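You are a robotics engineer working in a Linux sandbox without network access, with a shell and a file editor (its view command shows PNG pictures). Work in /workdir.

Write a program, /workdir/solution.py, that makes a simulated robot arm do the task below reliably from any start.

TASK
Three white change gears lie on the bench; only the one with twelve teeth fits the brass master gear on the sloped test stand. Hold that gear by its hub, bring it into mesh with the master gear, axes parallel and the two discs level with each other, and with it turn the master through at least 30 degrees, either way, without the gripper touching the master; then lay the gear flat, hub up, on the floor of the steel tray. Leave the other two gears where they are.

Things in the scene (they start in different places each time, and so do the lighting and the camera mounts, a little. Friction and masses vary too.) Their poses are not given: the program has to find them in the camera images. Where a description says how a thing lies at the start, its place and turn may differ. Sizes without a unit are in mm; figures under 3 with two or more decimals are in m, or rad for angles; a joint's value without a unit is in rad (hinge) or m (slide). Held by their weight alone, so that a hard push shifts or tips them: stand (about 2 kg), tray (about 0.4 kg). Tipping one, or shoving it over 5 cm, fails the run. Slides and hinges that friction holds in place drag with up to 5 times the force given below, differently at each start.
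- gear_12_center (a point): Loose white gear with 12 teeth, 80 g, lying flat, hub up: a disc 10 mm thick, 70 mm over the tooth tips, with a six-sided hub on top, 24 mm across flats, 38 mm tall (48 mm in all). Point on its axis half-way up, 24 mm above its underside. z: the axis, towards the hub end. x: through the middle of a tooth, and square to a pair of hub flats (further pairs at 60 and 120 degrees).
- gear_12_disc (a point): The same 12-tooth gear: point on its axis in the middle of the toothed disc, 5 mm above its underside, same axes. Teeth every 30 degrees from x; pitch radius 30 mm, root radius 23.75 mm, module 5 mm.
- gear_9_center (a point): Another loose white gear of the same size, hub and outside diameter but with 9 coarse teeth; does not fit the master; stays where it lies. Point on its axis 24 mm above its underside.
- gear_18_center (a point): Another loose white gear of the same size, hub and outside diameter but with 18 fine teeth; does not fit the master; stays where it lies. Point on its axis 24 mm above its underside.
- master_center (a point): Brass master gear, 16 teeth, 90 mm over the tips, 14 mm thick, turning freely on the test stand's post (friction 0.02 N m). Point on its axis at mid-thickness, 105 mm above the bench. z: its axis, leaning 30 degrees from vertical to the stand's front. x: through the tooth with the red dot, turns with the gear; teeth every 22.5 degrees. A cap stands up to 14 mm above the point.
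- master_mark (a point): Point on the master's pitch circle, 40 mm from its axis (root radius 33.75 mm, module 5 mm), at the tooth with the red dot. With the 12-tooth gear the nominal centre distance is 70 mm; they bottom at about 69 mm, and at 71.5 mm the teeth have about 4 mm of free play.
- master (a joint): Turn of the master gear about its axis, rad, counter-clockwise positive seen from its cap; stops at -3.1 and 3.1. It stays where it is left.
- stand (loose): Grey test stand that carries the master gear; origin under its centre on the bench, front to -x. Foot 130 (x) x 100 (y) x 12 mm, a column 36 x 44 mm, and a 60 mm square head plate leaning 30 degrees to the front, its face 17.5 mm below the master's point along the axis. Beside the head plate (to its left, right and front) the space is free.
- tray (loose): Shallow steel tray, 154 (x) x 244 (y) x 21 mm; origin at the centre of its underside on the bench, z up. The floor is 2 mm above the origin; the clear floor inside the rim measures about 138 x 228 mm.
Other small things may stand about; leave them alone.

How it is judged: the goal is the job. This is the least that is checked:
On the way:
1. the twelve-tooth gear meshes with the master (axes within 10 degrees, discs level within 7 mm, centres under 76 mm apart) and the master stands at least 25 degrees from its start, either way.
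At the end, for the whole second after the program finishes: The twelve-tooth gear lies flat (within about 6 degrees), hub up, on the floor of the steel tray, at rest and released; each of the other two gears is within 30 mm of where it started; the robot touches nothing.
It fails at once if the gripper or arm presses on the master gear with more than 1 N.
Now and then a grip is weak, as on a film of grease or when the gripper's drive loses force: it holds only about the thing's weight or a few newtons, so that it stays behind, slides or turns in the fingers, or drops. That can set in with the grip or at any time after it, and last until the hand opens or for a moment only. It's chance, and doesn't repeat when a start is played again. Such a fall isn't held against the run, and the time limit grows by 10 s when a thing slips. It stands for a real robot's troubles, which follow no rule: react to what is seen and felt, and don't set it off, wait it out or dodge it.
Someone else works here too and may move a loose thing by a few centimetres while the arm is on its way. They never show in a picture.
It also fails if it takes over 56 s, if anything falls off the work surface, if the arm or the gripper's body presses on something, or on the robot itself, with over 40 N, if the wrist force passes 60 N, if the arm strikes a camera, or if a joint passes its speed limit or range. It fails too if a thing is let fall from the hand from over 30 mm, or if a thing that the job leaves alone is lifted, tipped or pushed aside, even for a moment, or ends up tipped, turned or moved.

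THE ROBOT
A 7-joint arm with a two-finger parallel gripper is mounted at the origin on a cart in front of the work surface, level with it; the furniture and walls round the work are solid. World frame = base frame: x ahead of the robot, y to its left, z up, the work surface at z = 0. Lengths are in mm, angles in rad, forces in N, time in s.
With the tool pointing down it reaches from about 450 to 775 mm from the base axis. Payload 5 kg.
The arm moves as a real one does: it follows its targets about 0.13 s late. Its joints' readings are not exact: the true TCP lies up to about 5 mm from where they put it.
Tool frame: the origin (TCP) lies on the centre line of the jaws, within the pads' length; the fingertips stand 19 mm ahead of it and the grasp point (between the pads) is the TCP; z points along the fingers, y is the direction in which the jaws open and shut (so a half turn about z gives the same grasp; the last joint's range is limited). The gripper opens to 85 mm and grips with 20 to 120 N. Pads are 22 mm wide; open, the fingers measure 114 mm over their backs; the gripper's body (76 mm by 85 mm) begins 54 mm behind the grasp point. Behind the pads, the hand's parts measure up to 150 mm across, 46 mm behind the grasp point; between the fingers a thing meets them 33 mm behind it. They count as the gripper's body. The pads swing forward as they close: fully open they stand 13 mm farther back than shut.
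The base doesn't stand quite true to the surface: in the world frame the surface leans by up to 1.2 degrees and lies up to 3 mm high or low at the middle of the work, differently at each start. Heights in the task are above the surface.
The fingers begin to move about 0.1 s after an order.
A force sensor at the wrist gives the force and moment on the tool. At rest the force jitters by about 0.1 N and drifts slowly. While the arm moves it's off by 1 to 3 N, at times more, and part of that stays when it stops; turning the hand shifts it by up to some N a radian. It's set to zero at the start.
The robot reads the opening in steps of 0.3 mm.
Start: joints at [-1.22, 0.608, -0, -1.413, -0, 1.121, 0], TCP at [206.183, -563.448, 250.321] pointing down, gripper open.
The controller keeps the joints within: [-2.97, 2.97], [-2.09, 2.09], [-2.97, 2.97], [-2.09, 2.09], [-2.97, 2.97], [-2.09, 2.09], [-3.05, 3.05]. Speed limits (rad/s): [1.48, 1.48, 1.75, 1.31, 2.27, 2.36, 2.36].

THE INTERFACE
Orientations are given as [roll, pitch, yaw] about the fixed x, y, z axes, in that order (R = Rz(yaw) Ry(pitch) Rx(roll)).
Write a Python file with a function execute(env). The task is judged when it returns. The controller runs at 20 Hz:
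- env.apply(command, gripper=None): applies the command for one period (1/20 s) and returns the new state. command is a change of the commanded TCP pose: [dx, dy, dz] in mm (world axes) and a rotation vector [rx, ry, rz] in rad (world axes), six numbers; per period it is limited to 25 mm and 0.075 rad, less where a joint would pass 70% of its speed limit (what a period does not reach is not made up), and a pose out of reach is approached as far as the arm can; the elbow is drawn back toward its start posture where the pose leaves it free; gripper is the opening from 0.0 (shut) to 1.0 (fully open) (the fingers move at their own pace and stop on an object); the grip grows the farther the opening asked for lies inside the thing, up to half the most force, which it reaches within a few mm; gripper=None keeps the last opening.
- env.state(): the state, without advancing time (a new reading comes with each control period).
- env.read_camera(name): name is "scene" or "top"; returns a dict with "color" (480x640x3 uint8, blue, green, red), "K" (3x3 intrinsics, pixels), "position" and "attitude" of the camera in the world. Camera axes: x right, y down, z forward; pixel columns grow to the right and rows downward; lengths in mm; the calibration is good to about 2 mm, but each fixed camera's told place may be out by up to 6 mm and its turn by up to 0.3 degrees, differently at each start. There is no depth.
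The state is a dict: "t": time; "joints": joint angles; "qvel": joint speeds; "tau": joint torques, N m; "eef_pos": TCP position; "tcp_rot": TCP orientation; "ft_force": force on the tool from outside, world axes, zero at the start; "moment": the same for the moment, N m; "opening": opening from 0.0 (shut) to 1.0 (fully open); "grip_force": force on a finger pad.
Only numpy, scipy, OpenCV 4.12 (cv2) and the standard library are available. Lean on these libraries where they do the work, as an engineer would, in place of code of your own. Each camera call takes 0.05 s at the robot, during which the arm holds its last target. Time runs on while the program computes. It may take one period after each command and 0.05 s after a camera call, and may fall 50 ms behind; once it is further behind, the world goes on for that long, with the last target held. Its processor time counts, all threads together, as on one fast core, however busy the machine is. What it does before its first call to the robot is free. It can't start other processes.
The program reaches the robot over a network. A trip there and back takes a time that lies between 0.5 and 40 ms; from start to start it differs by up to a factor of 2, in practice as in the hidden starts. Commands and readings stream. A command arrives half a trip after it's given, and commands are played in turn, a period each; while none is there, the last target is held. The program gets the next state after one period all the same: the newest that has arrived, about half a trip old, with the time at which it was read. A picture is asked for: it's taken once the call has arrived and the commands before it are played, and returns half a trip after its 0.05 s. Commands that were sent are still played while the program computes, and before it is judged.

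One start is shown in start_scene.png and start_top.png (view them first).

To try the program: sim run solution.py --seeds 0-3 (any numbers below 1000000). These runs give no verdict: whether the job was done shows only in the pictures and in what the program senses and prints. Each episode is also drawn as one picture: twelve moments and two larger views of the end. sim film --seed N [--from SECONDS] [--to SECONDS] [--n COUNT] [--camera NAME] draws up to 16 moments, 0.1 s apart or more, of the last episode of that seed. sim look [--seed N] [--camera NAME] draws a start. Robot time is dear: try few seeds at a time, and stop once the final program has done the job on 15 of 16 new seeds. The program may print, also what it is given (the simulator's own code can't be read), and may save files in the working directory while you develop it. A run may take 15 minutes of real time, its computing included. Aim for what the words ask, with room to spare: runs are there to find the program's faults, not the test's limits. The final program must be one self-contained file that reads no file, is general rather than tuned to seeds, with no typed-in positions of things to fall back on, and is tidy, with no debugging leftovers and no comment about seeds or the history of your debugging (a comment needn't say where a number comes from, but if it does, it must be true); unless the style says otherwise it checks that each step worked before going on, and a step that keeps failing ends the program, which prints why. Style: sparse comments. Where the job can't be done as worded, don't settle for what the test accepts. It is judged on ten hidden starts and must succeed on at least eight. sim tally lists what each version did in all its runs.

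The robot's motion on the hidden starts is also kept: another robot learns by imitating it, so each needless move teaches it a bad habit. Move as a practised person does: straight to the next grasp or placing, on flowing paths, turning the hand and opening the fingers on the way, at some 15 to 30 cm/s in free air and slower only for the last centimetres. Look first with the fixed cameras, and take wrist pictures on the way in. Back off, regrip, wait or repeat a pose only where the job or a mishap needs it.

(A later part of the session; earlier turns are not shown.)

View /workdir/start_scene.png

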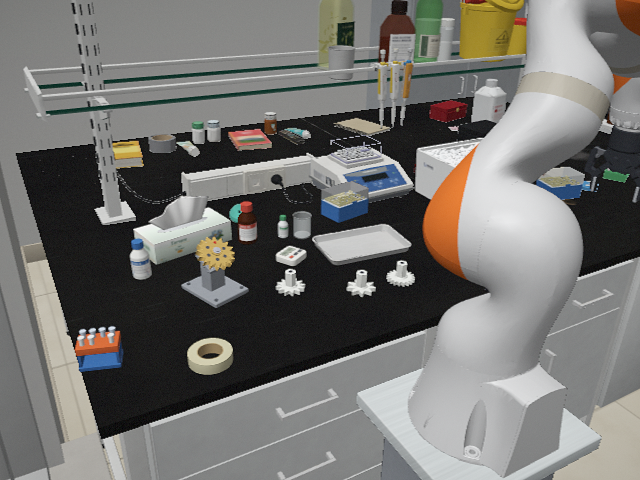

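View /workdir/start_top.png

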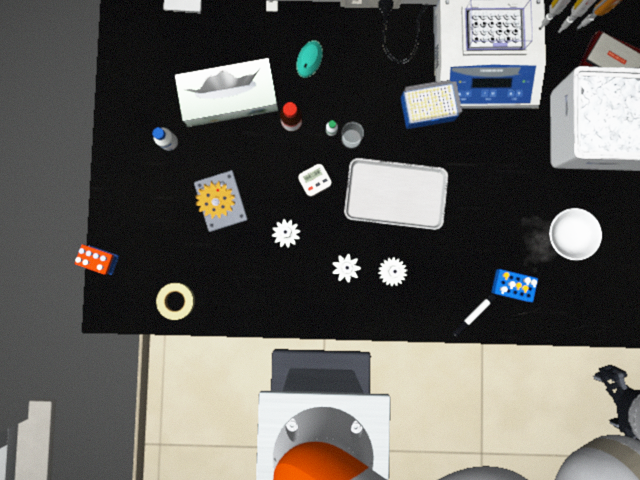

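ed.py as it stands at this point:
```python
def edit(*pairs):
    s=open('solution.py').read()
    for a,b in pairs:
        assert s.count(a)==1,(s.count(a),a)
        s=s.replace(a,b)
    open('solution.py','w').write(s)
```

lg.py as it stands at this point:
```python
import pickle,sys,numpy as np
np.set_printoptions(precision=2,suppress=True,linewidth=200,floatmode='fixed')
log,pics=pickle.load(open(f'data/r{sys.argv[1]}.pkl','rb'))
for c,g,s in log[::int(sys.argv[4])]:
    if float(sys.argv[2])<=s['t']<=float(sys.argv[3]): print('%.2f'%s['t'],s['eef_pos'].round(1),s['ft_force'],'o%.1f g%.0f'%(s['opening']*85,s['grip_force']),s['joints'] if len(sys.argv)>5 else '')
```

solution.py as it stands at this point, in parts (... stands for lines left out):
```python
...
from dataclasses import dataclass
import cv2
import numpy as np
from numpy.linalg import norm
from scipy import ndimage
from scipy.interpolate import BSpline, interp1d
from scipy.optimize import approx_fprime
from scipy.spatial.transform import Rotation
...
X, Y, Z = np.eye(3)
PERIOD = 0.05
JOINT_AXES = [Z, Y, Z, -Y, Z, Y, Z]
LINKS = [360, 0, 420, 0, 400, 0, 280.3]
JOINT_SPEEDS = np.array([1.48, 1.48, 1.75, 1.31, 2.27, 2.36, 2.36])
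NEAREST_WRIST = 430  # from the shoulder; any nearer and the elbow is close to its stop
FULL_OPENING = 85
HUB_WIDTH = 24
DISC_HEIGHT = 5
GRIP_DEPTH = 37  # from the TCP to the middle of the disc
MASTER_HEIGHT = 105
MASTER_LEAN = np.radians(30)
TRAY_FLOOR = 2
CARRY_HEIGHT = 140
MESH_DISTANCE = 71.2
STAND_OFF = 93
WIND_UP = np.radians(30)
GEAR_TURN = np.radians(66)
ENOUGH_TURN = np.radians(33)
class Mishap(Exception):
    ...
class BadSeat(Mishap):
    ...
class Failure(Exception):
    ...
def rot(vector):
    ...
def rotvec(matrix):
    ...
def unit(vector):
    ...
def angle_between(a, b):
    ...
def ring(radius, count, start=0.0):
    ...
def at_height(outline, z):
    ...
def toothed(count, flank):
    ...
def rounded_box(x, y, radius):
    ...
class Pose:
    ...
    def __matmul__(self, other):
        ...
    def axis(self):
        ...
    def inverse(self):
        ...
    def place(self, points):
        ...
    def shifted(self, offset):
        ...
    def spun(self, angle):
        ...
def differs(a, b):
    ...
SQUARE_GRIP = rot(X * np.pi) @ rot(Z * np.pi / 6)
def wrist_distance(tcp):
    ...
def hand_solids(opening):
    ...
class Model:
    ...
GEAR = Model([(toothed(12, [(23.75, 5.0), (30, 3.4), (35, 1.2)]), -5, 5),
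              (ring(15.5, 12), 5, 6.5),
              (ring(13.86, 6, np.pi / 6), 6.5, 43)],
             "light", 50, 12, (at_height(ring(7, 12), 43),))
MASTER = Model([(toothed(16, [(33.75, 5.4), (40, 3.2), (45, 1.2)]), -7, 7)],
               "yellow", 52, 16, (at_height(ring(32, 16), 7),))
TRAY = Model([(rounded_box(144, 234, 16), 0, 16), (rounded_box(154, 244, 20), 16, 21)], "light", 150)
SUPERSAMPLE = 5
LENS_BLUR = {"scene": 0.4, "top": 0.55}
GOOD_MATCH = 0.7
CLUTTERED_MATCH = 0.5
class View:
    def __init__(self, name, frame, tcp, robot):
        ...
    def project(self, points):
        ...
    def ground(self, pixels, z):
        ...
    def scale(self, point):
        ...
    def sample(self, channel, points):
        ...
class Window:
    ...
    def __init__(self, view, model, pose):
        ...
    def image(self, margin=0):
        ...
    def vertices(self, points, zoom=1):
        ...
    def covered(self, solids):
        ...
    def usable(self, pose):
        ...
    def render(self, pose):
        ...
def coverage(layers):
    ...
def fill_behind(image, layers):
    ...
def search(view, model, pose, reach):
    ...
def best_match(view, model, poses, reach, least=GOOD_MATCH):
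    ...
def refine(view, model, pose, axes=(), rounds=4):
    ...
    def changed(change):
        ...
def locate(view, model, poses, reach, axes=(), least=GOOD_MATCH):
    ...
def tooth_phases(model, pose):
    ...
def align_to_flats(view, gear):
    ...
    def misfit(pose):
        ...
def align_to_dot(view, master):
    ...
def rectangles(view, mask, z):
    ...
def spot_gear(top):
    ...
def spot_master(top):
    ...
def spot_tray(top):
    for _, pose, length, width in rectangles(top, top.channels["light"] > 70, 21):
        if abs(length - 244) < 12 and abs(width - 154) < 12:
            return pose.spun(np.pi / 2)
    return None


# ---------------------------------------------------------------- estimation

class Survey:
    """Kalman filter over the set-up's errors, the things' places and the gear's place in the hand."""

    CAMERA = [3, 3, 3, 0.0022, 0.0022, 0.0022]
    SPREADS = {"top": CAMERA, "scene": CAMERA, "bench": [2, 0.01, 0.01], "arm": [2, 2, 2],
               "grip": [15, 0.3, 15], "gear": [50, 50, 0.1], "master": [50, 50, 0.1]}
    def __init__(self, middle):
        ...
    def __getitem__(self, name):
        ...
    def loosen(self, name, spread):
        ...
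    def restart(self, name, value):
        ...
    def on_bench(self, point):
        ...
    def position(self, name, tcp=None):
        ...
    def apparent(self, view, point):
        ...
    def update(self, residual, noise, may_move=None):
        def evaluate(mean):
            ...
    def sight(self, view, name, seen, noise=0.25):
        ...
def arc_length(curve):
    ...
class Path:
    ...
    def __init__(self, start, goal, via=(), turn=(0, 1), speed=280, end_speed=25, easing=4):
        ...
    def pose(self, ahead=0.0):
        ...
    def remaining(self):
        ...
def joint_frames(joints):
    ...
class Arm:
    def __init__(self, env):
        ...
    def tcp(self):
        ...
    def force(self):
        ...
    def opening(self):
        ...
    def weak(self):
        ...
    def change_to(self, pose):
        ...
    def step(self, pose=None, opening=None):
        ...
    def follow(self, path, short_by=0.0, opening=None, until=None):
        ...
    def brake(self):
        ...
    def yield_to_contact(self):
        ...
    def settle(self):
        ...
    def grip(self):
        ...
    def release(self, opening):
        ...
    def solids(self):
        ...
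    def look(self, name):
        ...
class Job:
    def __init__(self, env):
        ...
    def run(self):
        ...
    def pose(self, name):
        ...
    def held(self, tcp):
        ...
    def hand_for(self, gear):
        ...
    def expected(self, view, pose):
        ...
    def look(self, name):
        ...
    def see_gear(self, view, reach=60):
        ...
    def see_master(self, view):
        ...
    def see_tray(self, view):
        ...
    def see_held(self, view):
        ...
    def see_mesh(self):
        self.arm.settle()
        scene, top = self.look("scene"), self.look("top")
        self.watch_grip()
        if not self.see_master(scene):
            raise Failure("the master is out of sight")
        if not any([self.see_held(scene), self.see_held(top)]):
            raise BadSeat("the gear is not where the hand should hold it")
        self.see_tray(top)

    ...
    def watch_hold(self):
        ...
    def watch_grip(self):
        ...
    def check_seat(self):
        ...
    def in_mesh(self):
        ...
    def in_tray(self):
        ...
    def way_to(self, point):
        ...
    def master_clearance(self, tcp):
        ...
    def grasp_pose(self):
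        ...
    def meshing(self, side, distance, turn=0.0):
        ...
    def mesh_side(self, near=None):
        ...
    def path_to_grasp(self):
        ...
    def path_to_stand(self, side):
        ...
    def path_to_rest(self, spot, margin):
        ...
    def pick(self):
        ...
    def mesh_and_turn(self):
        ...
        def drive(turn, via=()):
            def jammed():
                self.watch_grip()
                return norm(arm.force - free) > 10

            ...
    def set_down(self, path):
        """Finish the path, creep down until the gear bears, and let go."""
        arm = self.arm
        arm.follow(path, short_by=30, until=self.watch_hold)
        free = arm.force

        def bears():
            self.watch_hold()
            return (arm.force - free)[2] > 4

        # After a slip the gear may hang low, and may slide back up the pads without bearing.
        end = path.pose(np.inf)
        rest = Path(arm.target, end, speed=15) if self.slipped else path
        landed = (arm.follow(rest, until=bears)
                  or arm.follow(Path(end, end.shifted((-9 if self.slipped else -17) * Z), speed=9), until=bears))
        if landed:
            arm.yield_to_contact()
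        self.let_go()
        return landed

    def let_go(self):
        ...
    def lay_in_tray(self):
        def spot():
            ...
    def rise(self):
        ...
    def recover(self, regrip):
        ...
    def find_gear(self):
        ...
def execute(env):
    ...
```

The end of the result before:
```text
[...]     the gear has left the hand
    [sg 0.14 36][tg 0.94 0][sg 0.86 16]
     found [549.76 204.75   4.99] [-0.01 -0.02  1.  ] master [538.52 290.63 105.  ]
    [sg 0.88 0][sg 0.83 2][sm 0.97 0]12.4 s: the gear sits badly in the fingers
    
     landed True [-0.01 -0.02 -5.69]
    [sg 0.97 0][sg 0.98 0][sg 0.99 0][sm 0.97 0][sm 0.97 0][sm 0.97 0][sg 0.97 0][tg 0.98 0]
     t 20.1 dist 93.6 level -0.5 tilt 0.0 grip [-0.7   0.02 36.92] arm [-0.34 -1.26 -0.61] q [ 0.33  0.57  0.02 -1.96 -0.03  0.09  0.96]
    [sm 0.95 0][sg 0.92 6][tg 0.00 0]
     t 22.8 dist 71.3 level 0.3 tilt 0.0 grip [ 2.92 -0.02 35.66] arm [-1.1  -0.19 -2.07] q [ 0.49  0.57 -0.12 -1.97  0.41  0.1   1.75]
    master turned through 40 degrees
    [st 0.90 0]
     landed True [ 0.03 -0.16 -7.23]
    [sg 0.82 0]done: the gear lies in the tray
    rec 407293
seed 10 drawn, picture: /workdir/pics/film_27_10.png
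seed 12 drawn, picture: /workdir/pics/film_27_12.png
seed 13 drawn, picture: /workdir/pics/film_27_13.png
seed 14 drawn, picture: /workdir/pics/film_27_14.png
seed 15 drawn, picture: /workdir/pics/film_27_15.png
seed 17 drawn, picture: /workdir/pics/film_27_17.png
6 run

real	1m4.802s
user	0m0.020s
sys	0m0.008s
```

```bash
cd /workdir; python3 - <<'E'
from ed import edit
edit(('"grip": [15, 0.3, 15]','"grip": [15, 0.7, 15]'),
('''        self.watch_grip()
        if not self.see_master(scene):''','''        self.watch_grip()
        self.survey.loosen("arm", [0.4, 0.4, 0.4])
        if not self.see_master(scene):'''),
('speed=15) if','speed=12) if'))
E
cat > touch.py <<'E'

def _probe(self):
    arm=self.arm; M=self.pose('master')
    rel=lambda:(M.inverse()@self.held(arm.tcp)).p
    out=unit(M.R@(rel()*[1,1,0])); n=M.axis; h=arm.target
    arm.follow(Path(h,h.shifted(out*2))); arm.settle(); [arm.step() for _ in range(4)]
    f=arm.force; r=arm.follow(Path(arm.target,h.shifted(-6*out),speed=3),until=lambda:(arm.force-f)@out>4)
    print('RADIAL',r,norm(rel()[:2]))
    arm.follow(Path(arm.target,h.shifted(out*3))); arm.follow(Path(arm.target,h.shifted(out*3+18*n))); arm.follow(Path(arm.target,h.shifted(-out*8+18*n)));arm.settle()
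    f=arm.force; r=arm.follow(Path(arm.target,arm.target.shifted(-11*n),speed=4),until=lambda:(arm.force-f)@n>2)
    print('AXIAL',r,rel()[2]); arm.follow(Path(arm.target,arm.target.shifted(10*n)))
Job.lay_in_tray=_probe
E
sim film --seed 17 --from 6 --to 14 --n 12; cat solution.py dbg.py touch.py > dev.py; sim run dev.py --seeds 20-22 | grep -v drawn
sed -i 's/26\/85/40\/85/' inj.py; echo "PLAN={379446:('mesh_and_turn',3.9),403633:('mesh_and_turn',3.9),393723:('mesh_and_turn',3.7),391604:('lay_in_tray',2.25)}" > plan.py; cat solution.py dbg.py rec.py plan.py inj.py > dev.py; time sim run dev.py --seeds 14,7,16,15
```

```text
picture: /workdir/pics/part_0_17.png
seed 20: ran (16.43 s, 0.55 s of it while the program computed)
  peaks (forces smoothed over 0.04 s; joint_speed as a share of its limit): {'wrist_N': 11.93, 'joint_speed': 0.42}; upsets: ['gear_12 was moved 26 mm at 2.4 s']
  printed:
    [tg 0.92 0][sm 0.94 5][tm 0.97 0][tg 0.96 0][sm 0.94 5][sg 0.96 5][sg 0.93 25][sg 0.93 9][sm 0.97 0][sm 0.97 0][sm 0.97 0][sg 0.87 6][tg 0.96 0]
     t 6.9 dist 93.8 level 0.0 tilt 0.0 grip [-3.37  0.35 35.3 ] arm [-1.42 -3.42 -1.44] q [-0.1   0.6   0.36 -1.96 -0.02  0.12  0.57]
    [sm 0.97 0][sg 0.88 6][tg 0.89 0]
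     t 9.7 dist 71.6 level -0.0 tilt 0.0 grip [-6.05  0.27 36.06] arm [-0.78 -3.62 -0.39] q [ 0.05  0.58  0.23 -1.99  0.45  0.1   1.32]
    master turned through 51 degrees
    RADIAL True 68.46723755464973
    AXIAL True 12.810386284929535
    done: the gear lies in the tray
seed 21: ran (16.25 s, 0.4 s of it while the program computed)
  peaks (forces smoothed over 0.04 s; joint_speed as a share of its limit): {'wrist_N': 15.86, 'joint_speed': 0.52}
  printed:
    [tg 0.91 0][sm 0.96 12][tm 0.96 0][tg 0.97 0][sm 0.94 10][sg 0.00 0][tg 0.97 0][sg 0.00 0][sm 0.97 0][sm 0.97 0][sm 0.97 0][sg 0.64 11][tg 0.96 0]
     t 6.4 dist 95.7 level 6.3 tilt 0.0 grip [ 2.03  0.1  35.69] arm [-0.34 -0.97  0.85] q [ 0.48  0.5  -0.21 -2.02 -0.17  0.12  0.88]
    [sm 0.91 0][sg 0.83 6][tg 0.95 0]
     t 9.2 dist 71.8 level -0.2 tilt 0.0 grip [-1.39 -0.04 35.21] arm [ 0.49 -1.36  1.31] q [ 0.66  0.55 -0.37 -2.02  0.31  0.11  1.63]
    master turned through 53 degrees
    RADIAL True 69.00515501217863
    AXIAL True 10.965462251884333
    done: the gear lies in the tray
seed 22: ran (22.3 s, 0.53 s of it while the program computed)
  peaks (forces smoothed over 0.04 s; joint_speed as a share of its limit): {'wrist_N': 11.21, 'joint_speed': 0.53}
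  printed:
    [tg 0.89 2][sm 0.89 25][tm 0.92 0][tg 0.98 0][sm 0.88 25][sg 0.00 0][tg 0.98 0][sg 0.00 0][sm 0.96 0][sm 0.96 0][sm 0.96 0][sg 0.85 11][tg 0.97 3]
     t 6.9 dist 102.2 level 2.3 tilt 0.0 grip [ 4.36  0.16 37.67] arm [-0.56 -2.9   0.27] q [ 0.45  0.64 -0.15 -1.82  0.18  0.16  0.76]
    [sm 0.95 0][sg 0.84 11][tg 0.98 3]
     t 9.8 dist 79.0 level -1.1 tilt 8.4 grip [15.94 -0.01 39.21] arm [-1.06 -2.68  0.1 ] q [ 0.63  0.67 -0.3  -1.8   0.46  0.19  1.74]
    9.8 s: the gear has slipped out of mesh
    
     landed False [-0.01 -0.01 -8.97]
    [sg 0.00 0][tg 0.89 0][sg 0.00 0][tg 0.89 0][sg 0.00 0]stopped: the gear cannot be found standing hub up
3 run
seed 14: ran (27.07 s, 0.88 s of it while the program computed)
  peaks (forces smoothed over 0.04 s; joint_speed as a share of its limit): {'wrist_N': 12.91, 'joint_speed': 0.53}
  printed:
    [tg 0.95 0][sm 0.93 0][tm 0.93 0][tg 0.97 0][sm 0.91 2][sg 0.95 5][sg 0.98 0][sg 0.98 0][sm 0.97 0][sm 0.97 0][sm 0.97 0][sg 0.98 5][tg 0.99 0]
     t 7.0 dist 93.7 level 1.0 tilt 0.0 grip [ 1.41 -0.03 37.58] arm [-0.07 -0.51  0.99] q [ 0.63  0.59 -0.1  -1.98 -0.21  0.06  1.47]
    8.9 s: the grip has gone weak
    the gear has left the hand
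    [sg 0.06 54][tg 0.93 2][sg 0.89 5]
     found [616.74 281.12   6.44] [-0.02  0.01  1.  ] master [496.   384.87 105.  ]
    [sg 0.92 0][sg 0.87 2][sm 0.96 0][sm 0.97 0][sm 0.97 0][sg 0.95 0][tg 0.99 0]
     t 18.0 dist 94.0 level 0.8 tilt 0.0 grip [ 2.59 -0.25 35.78] arm [-0.67 -0.6   0.35] q [ 0.65  0.59 -0.13 -1.98  0.03  0.05  1.23]
    [sm 0.94 0][sg 0.95 0][tg 0.78 2]
     t 20.7 dist 71.1 level 0.3 tilt 0.0 grip [ 2.81 -0.19 35.72] arm [-0.91 -0.49  0.53] q [ 0.78  0.61 -0.24 -1.96  0.47  0.08  2.02]
    master turned through 46 degrees
    [st 0.88 0]
     landed True [-0.02  0.01 -3.37]
    [sg 0.75 7]done: the gear lies in the tray
    rec 379446
seed 7: ran (15.81 s, 0.62 s of it while the program computed)
  peaks (forces smoothed over 0.04 s; joint_speed as a share of its limit): {'wrist_N': 11.01, 'joint_speed': 0.49}
  printed:
    [tg 0.91 0][sm 0.89 5][tm 0.94 0][tg 0.96 0][sm 0.87 4][sg 0.93 10][sg 0.97 0][sg 0.98 0][sm 0.97 0][sm 0.97 0][sm 0.97 0][sg 0.92 5][tg 0.98 0]
     t 6.9 dist 94.8 level 3.0 tilt 0.0 grip [ 4.22  0.07 35.83] arm [-0.82 -2.27 -0.62] q [-0.03  0.55  0.36 -1.96  0.23  0.19 -0.17]
    8.7 s: the grip has gone weak
    the gear has left the hand
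    [sg 0.08 58][tg 0.96 0][sg 0.40 50][tg 0.96 0][sg 0.40 50]stopped: the gear cannot be found standing hub up
    rec 403633
seed 16: ran (25.88 s, 0.94 s of it while the program computed)
  peaks (forces smoothed over 0.04 s; joint_speed as a share of its limit): {'wrist_N': 19.8, 'joint_speed': 0.53}; upsets: ['gear_12 was moved 20 mm at 2.5 s']
  printed:
    [tg 0.90 0][sm 0.93 14][tm 0.96 0][tg 0.96 0][sm 0.94 14][sg 0.84 2][sg 0.91 21][sg 0.91 5][sm 0.97 0]4.9 s: the grip has gone weak
    
     landed False [-0.01 -0.   -8.97]
    [sg 0.90 0][sg 0.91 0][sg 0.93 0][sm 0.97 0]8.7 s: the grip has gone weak
    the gear has left the hand
    [sg 0.93 46][tg 0.96 0][sg 0.94 14]
     found [578.64  75.     5.02] [ 0.01 -0.    1.  ] master [529.56 332.33 105.  ]
    [sg 0.96 0][sg 0.95 0][sm 0.97 0][sm 0.97 0][sm 0.97 0][sg 0.95 2][tg 0.98 0]
     t 16.7 dist 94.5 level 0.9 tilt 0.0 grip [ 0.36  0.15 35.45] arm [-2.11 -3.11 -1.5 ] q [ 0.41  0.6  -0.01 -1.91  0.14  0.11  0.78]
    [sm 0.92 0][sg 0.88 5][tg 0.83 0]
     t 19.5 dist 71.2 level 0.4 tilt 0.0 grip [-0.74  0.04 34.99] arm [-1.62 -3.36 -1.09] q [ 0.57  0.61 -0.14 -1.91  0.51  0.12  1.64]
    master turned through 49 degrees
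    [st 0.80 3]
     landed True [-0.02 -0.03 -4.07]
    [sg 0.77 0]done: the gear lies in the tray
    rec 393723
seed 15: stopped at 12.49 s: the force at the wrist passed 60 N (12.49 s, 0.48 s of it while the program computed)
  peaks (forces smoothed over 0.04 s; joint_speed as a share of its limit): {'wrist_N': 62.31, 'joint_speed': 0.52}
  printed:
    [tg 0.92 0][sm 0.91 13][tm 0.96 0][tg 0.98 0][sm 0.94 11][sg 0.95 10][sg 0.98 0][sg 0.96 5][sm 0.97 0][sm 0.97 0][sm 0.97 0][sg 0.92 5][tg 0.97 2]
     t 6.8 dist 96.3 level 1.4 tilt 0.0 grip [ 3.83  0.02 38.37] arm [-0.83 -1.95  0.5 ] q [ 0.6   0.66 -0.21 -1.81  0.02  0.17  1.3 ]
    [sm 0.87 0][sg 0.88 5][tg 0.00 0]
     t 9.6 dist 71.6 level 0.0 tilt 0.0 grip [ 3.22 -0.2  38.15] arm [-0.76 -2.35  0.53] q [ 0.76  0.7  -0.36 -1.77  0.35  0.21  2.21]
    master turned through 48 degrees
    [st 0.91 0]rec 391604
seed 7 drawn, picture: /workdir/pics/film_34_7.png
seed 14 drawn, picture: /workdir/pics/film_34_14.png
seed 15 drawn, picture: /workdir/pics/film_34_15.png
seed 16 drawn, picture: /workdir/pics/film_34_16.png
4 run

real	0m35.126s
user	0m0.022s
sys	0m0.005s
```

View /workdir/pics/film_34_7.png

```bash
cd /workdir; python3 lg.py 391604 11.9 13 1; sim film --seed 22 --from 3 --to 10.5 --n 16; ls -t pics | head -2
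```

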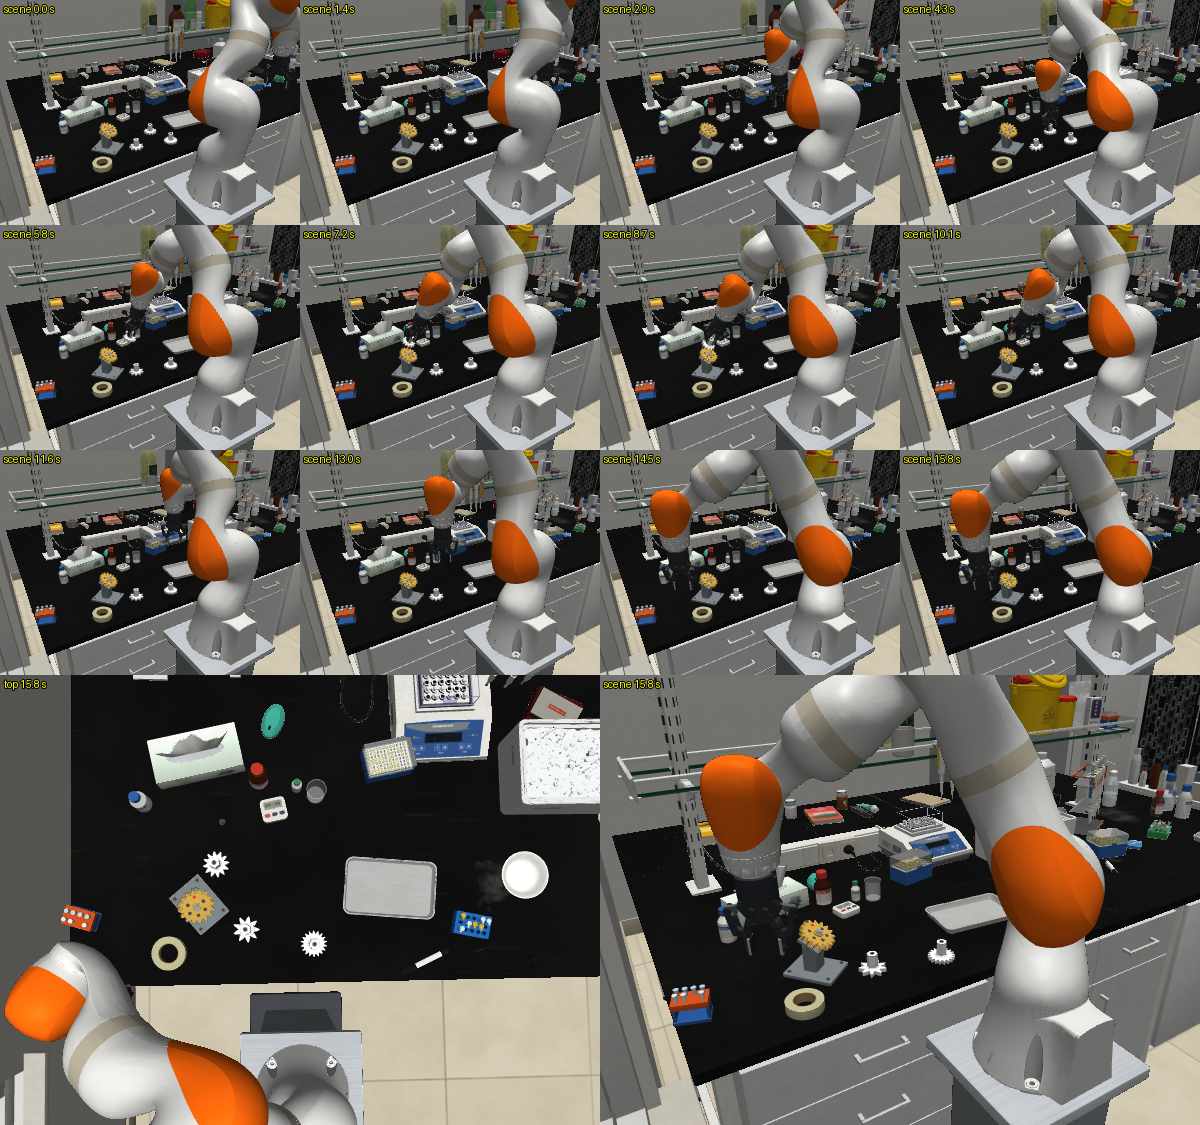

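```text
11.94 [ 509.10 -182.40   84.90] [-0.51 -0.73 -1.41] o22.8 g59 
11.99 [ 509.00 -182.50   78.00] [-1.05 -0.84 -0.77] o22.8 g59 
12.04 [ 508.90 -182.50   72.20] [-0.56  0.13  0.03] o26.3 g0 
12.09 [ 508.90 -182.60   67.40] [-0.43 -0.34 -0.14] o33.4 g0 
12.14 [ 508.90 -182.60   63.30] [-0.05 -0.75 -0.15] o39.6 g0 
12.19 [ 508.90 -182.60   59.90] [ 0.09 -0.64  0.51] o39.9 g0 
12.24 [ 508.90 -182.60   57.20] [ 0.23 -0.31  0.56] o39.9 g0 
12.29 [ 508.90 -182.60   54.90] [-0.16 -0.25 -0.00] o39.9 g0 
12.34 [ 508.90 -182.60   53.10] [ 0.60 -0.60  0.57] o36.4 g0 
12.39 [ 509.00 -182.60   51.50] [ 0.96 -0.09  0.82] o29.3 g0 
12.44 [ 508.90 -182.60   50.40] [-11.58   4.55  66.90] o22.5 g57 
picture: /workdir/pics/part_1_22.png
part_1_22.png
film_34_16.png
```

View /workdir/pics/part_1_22.png

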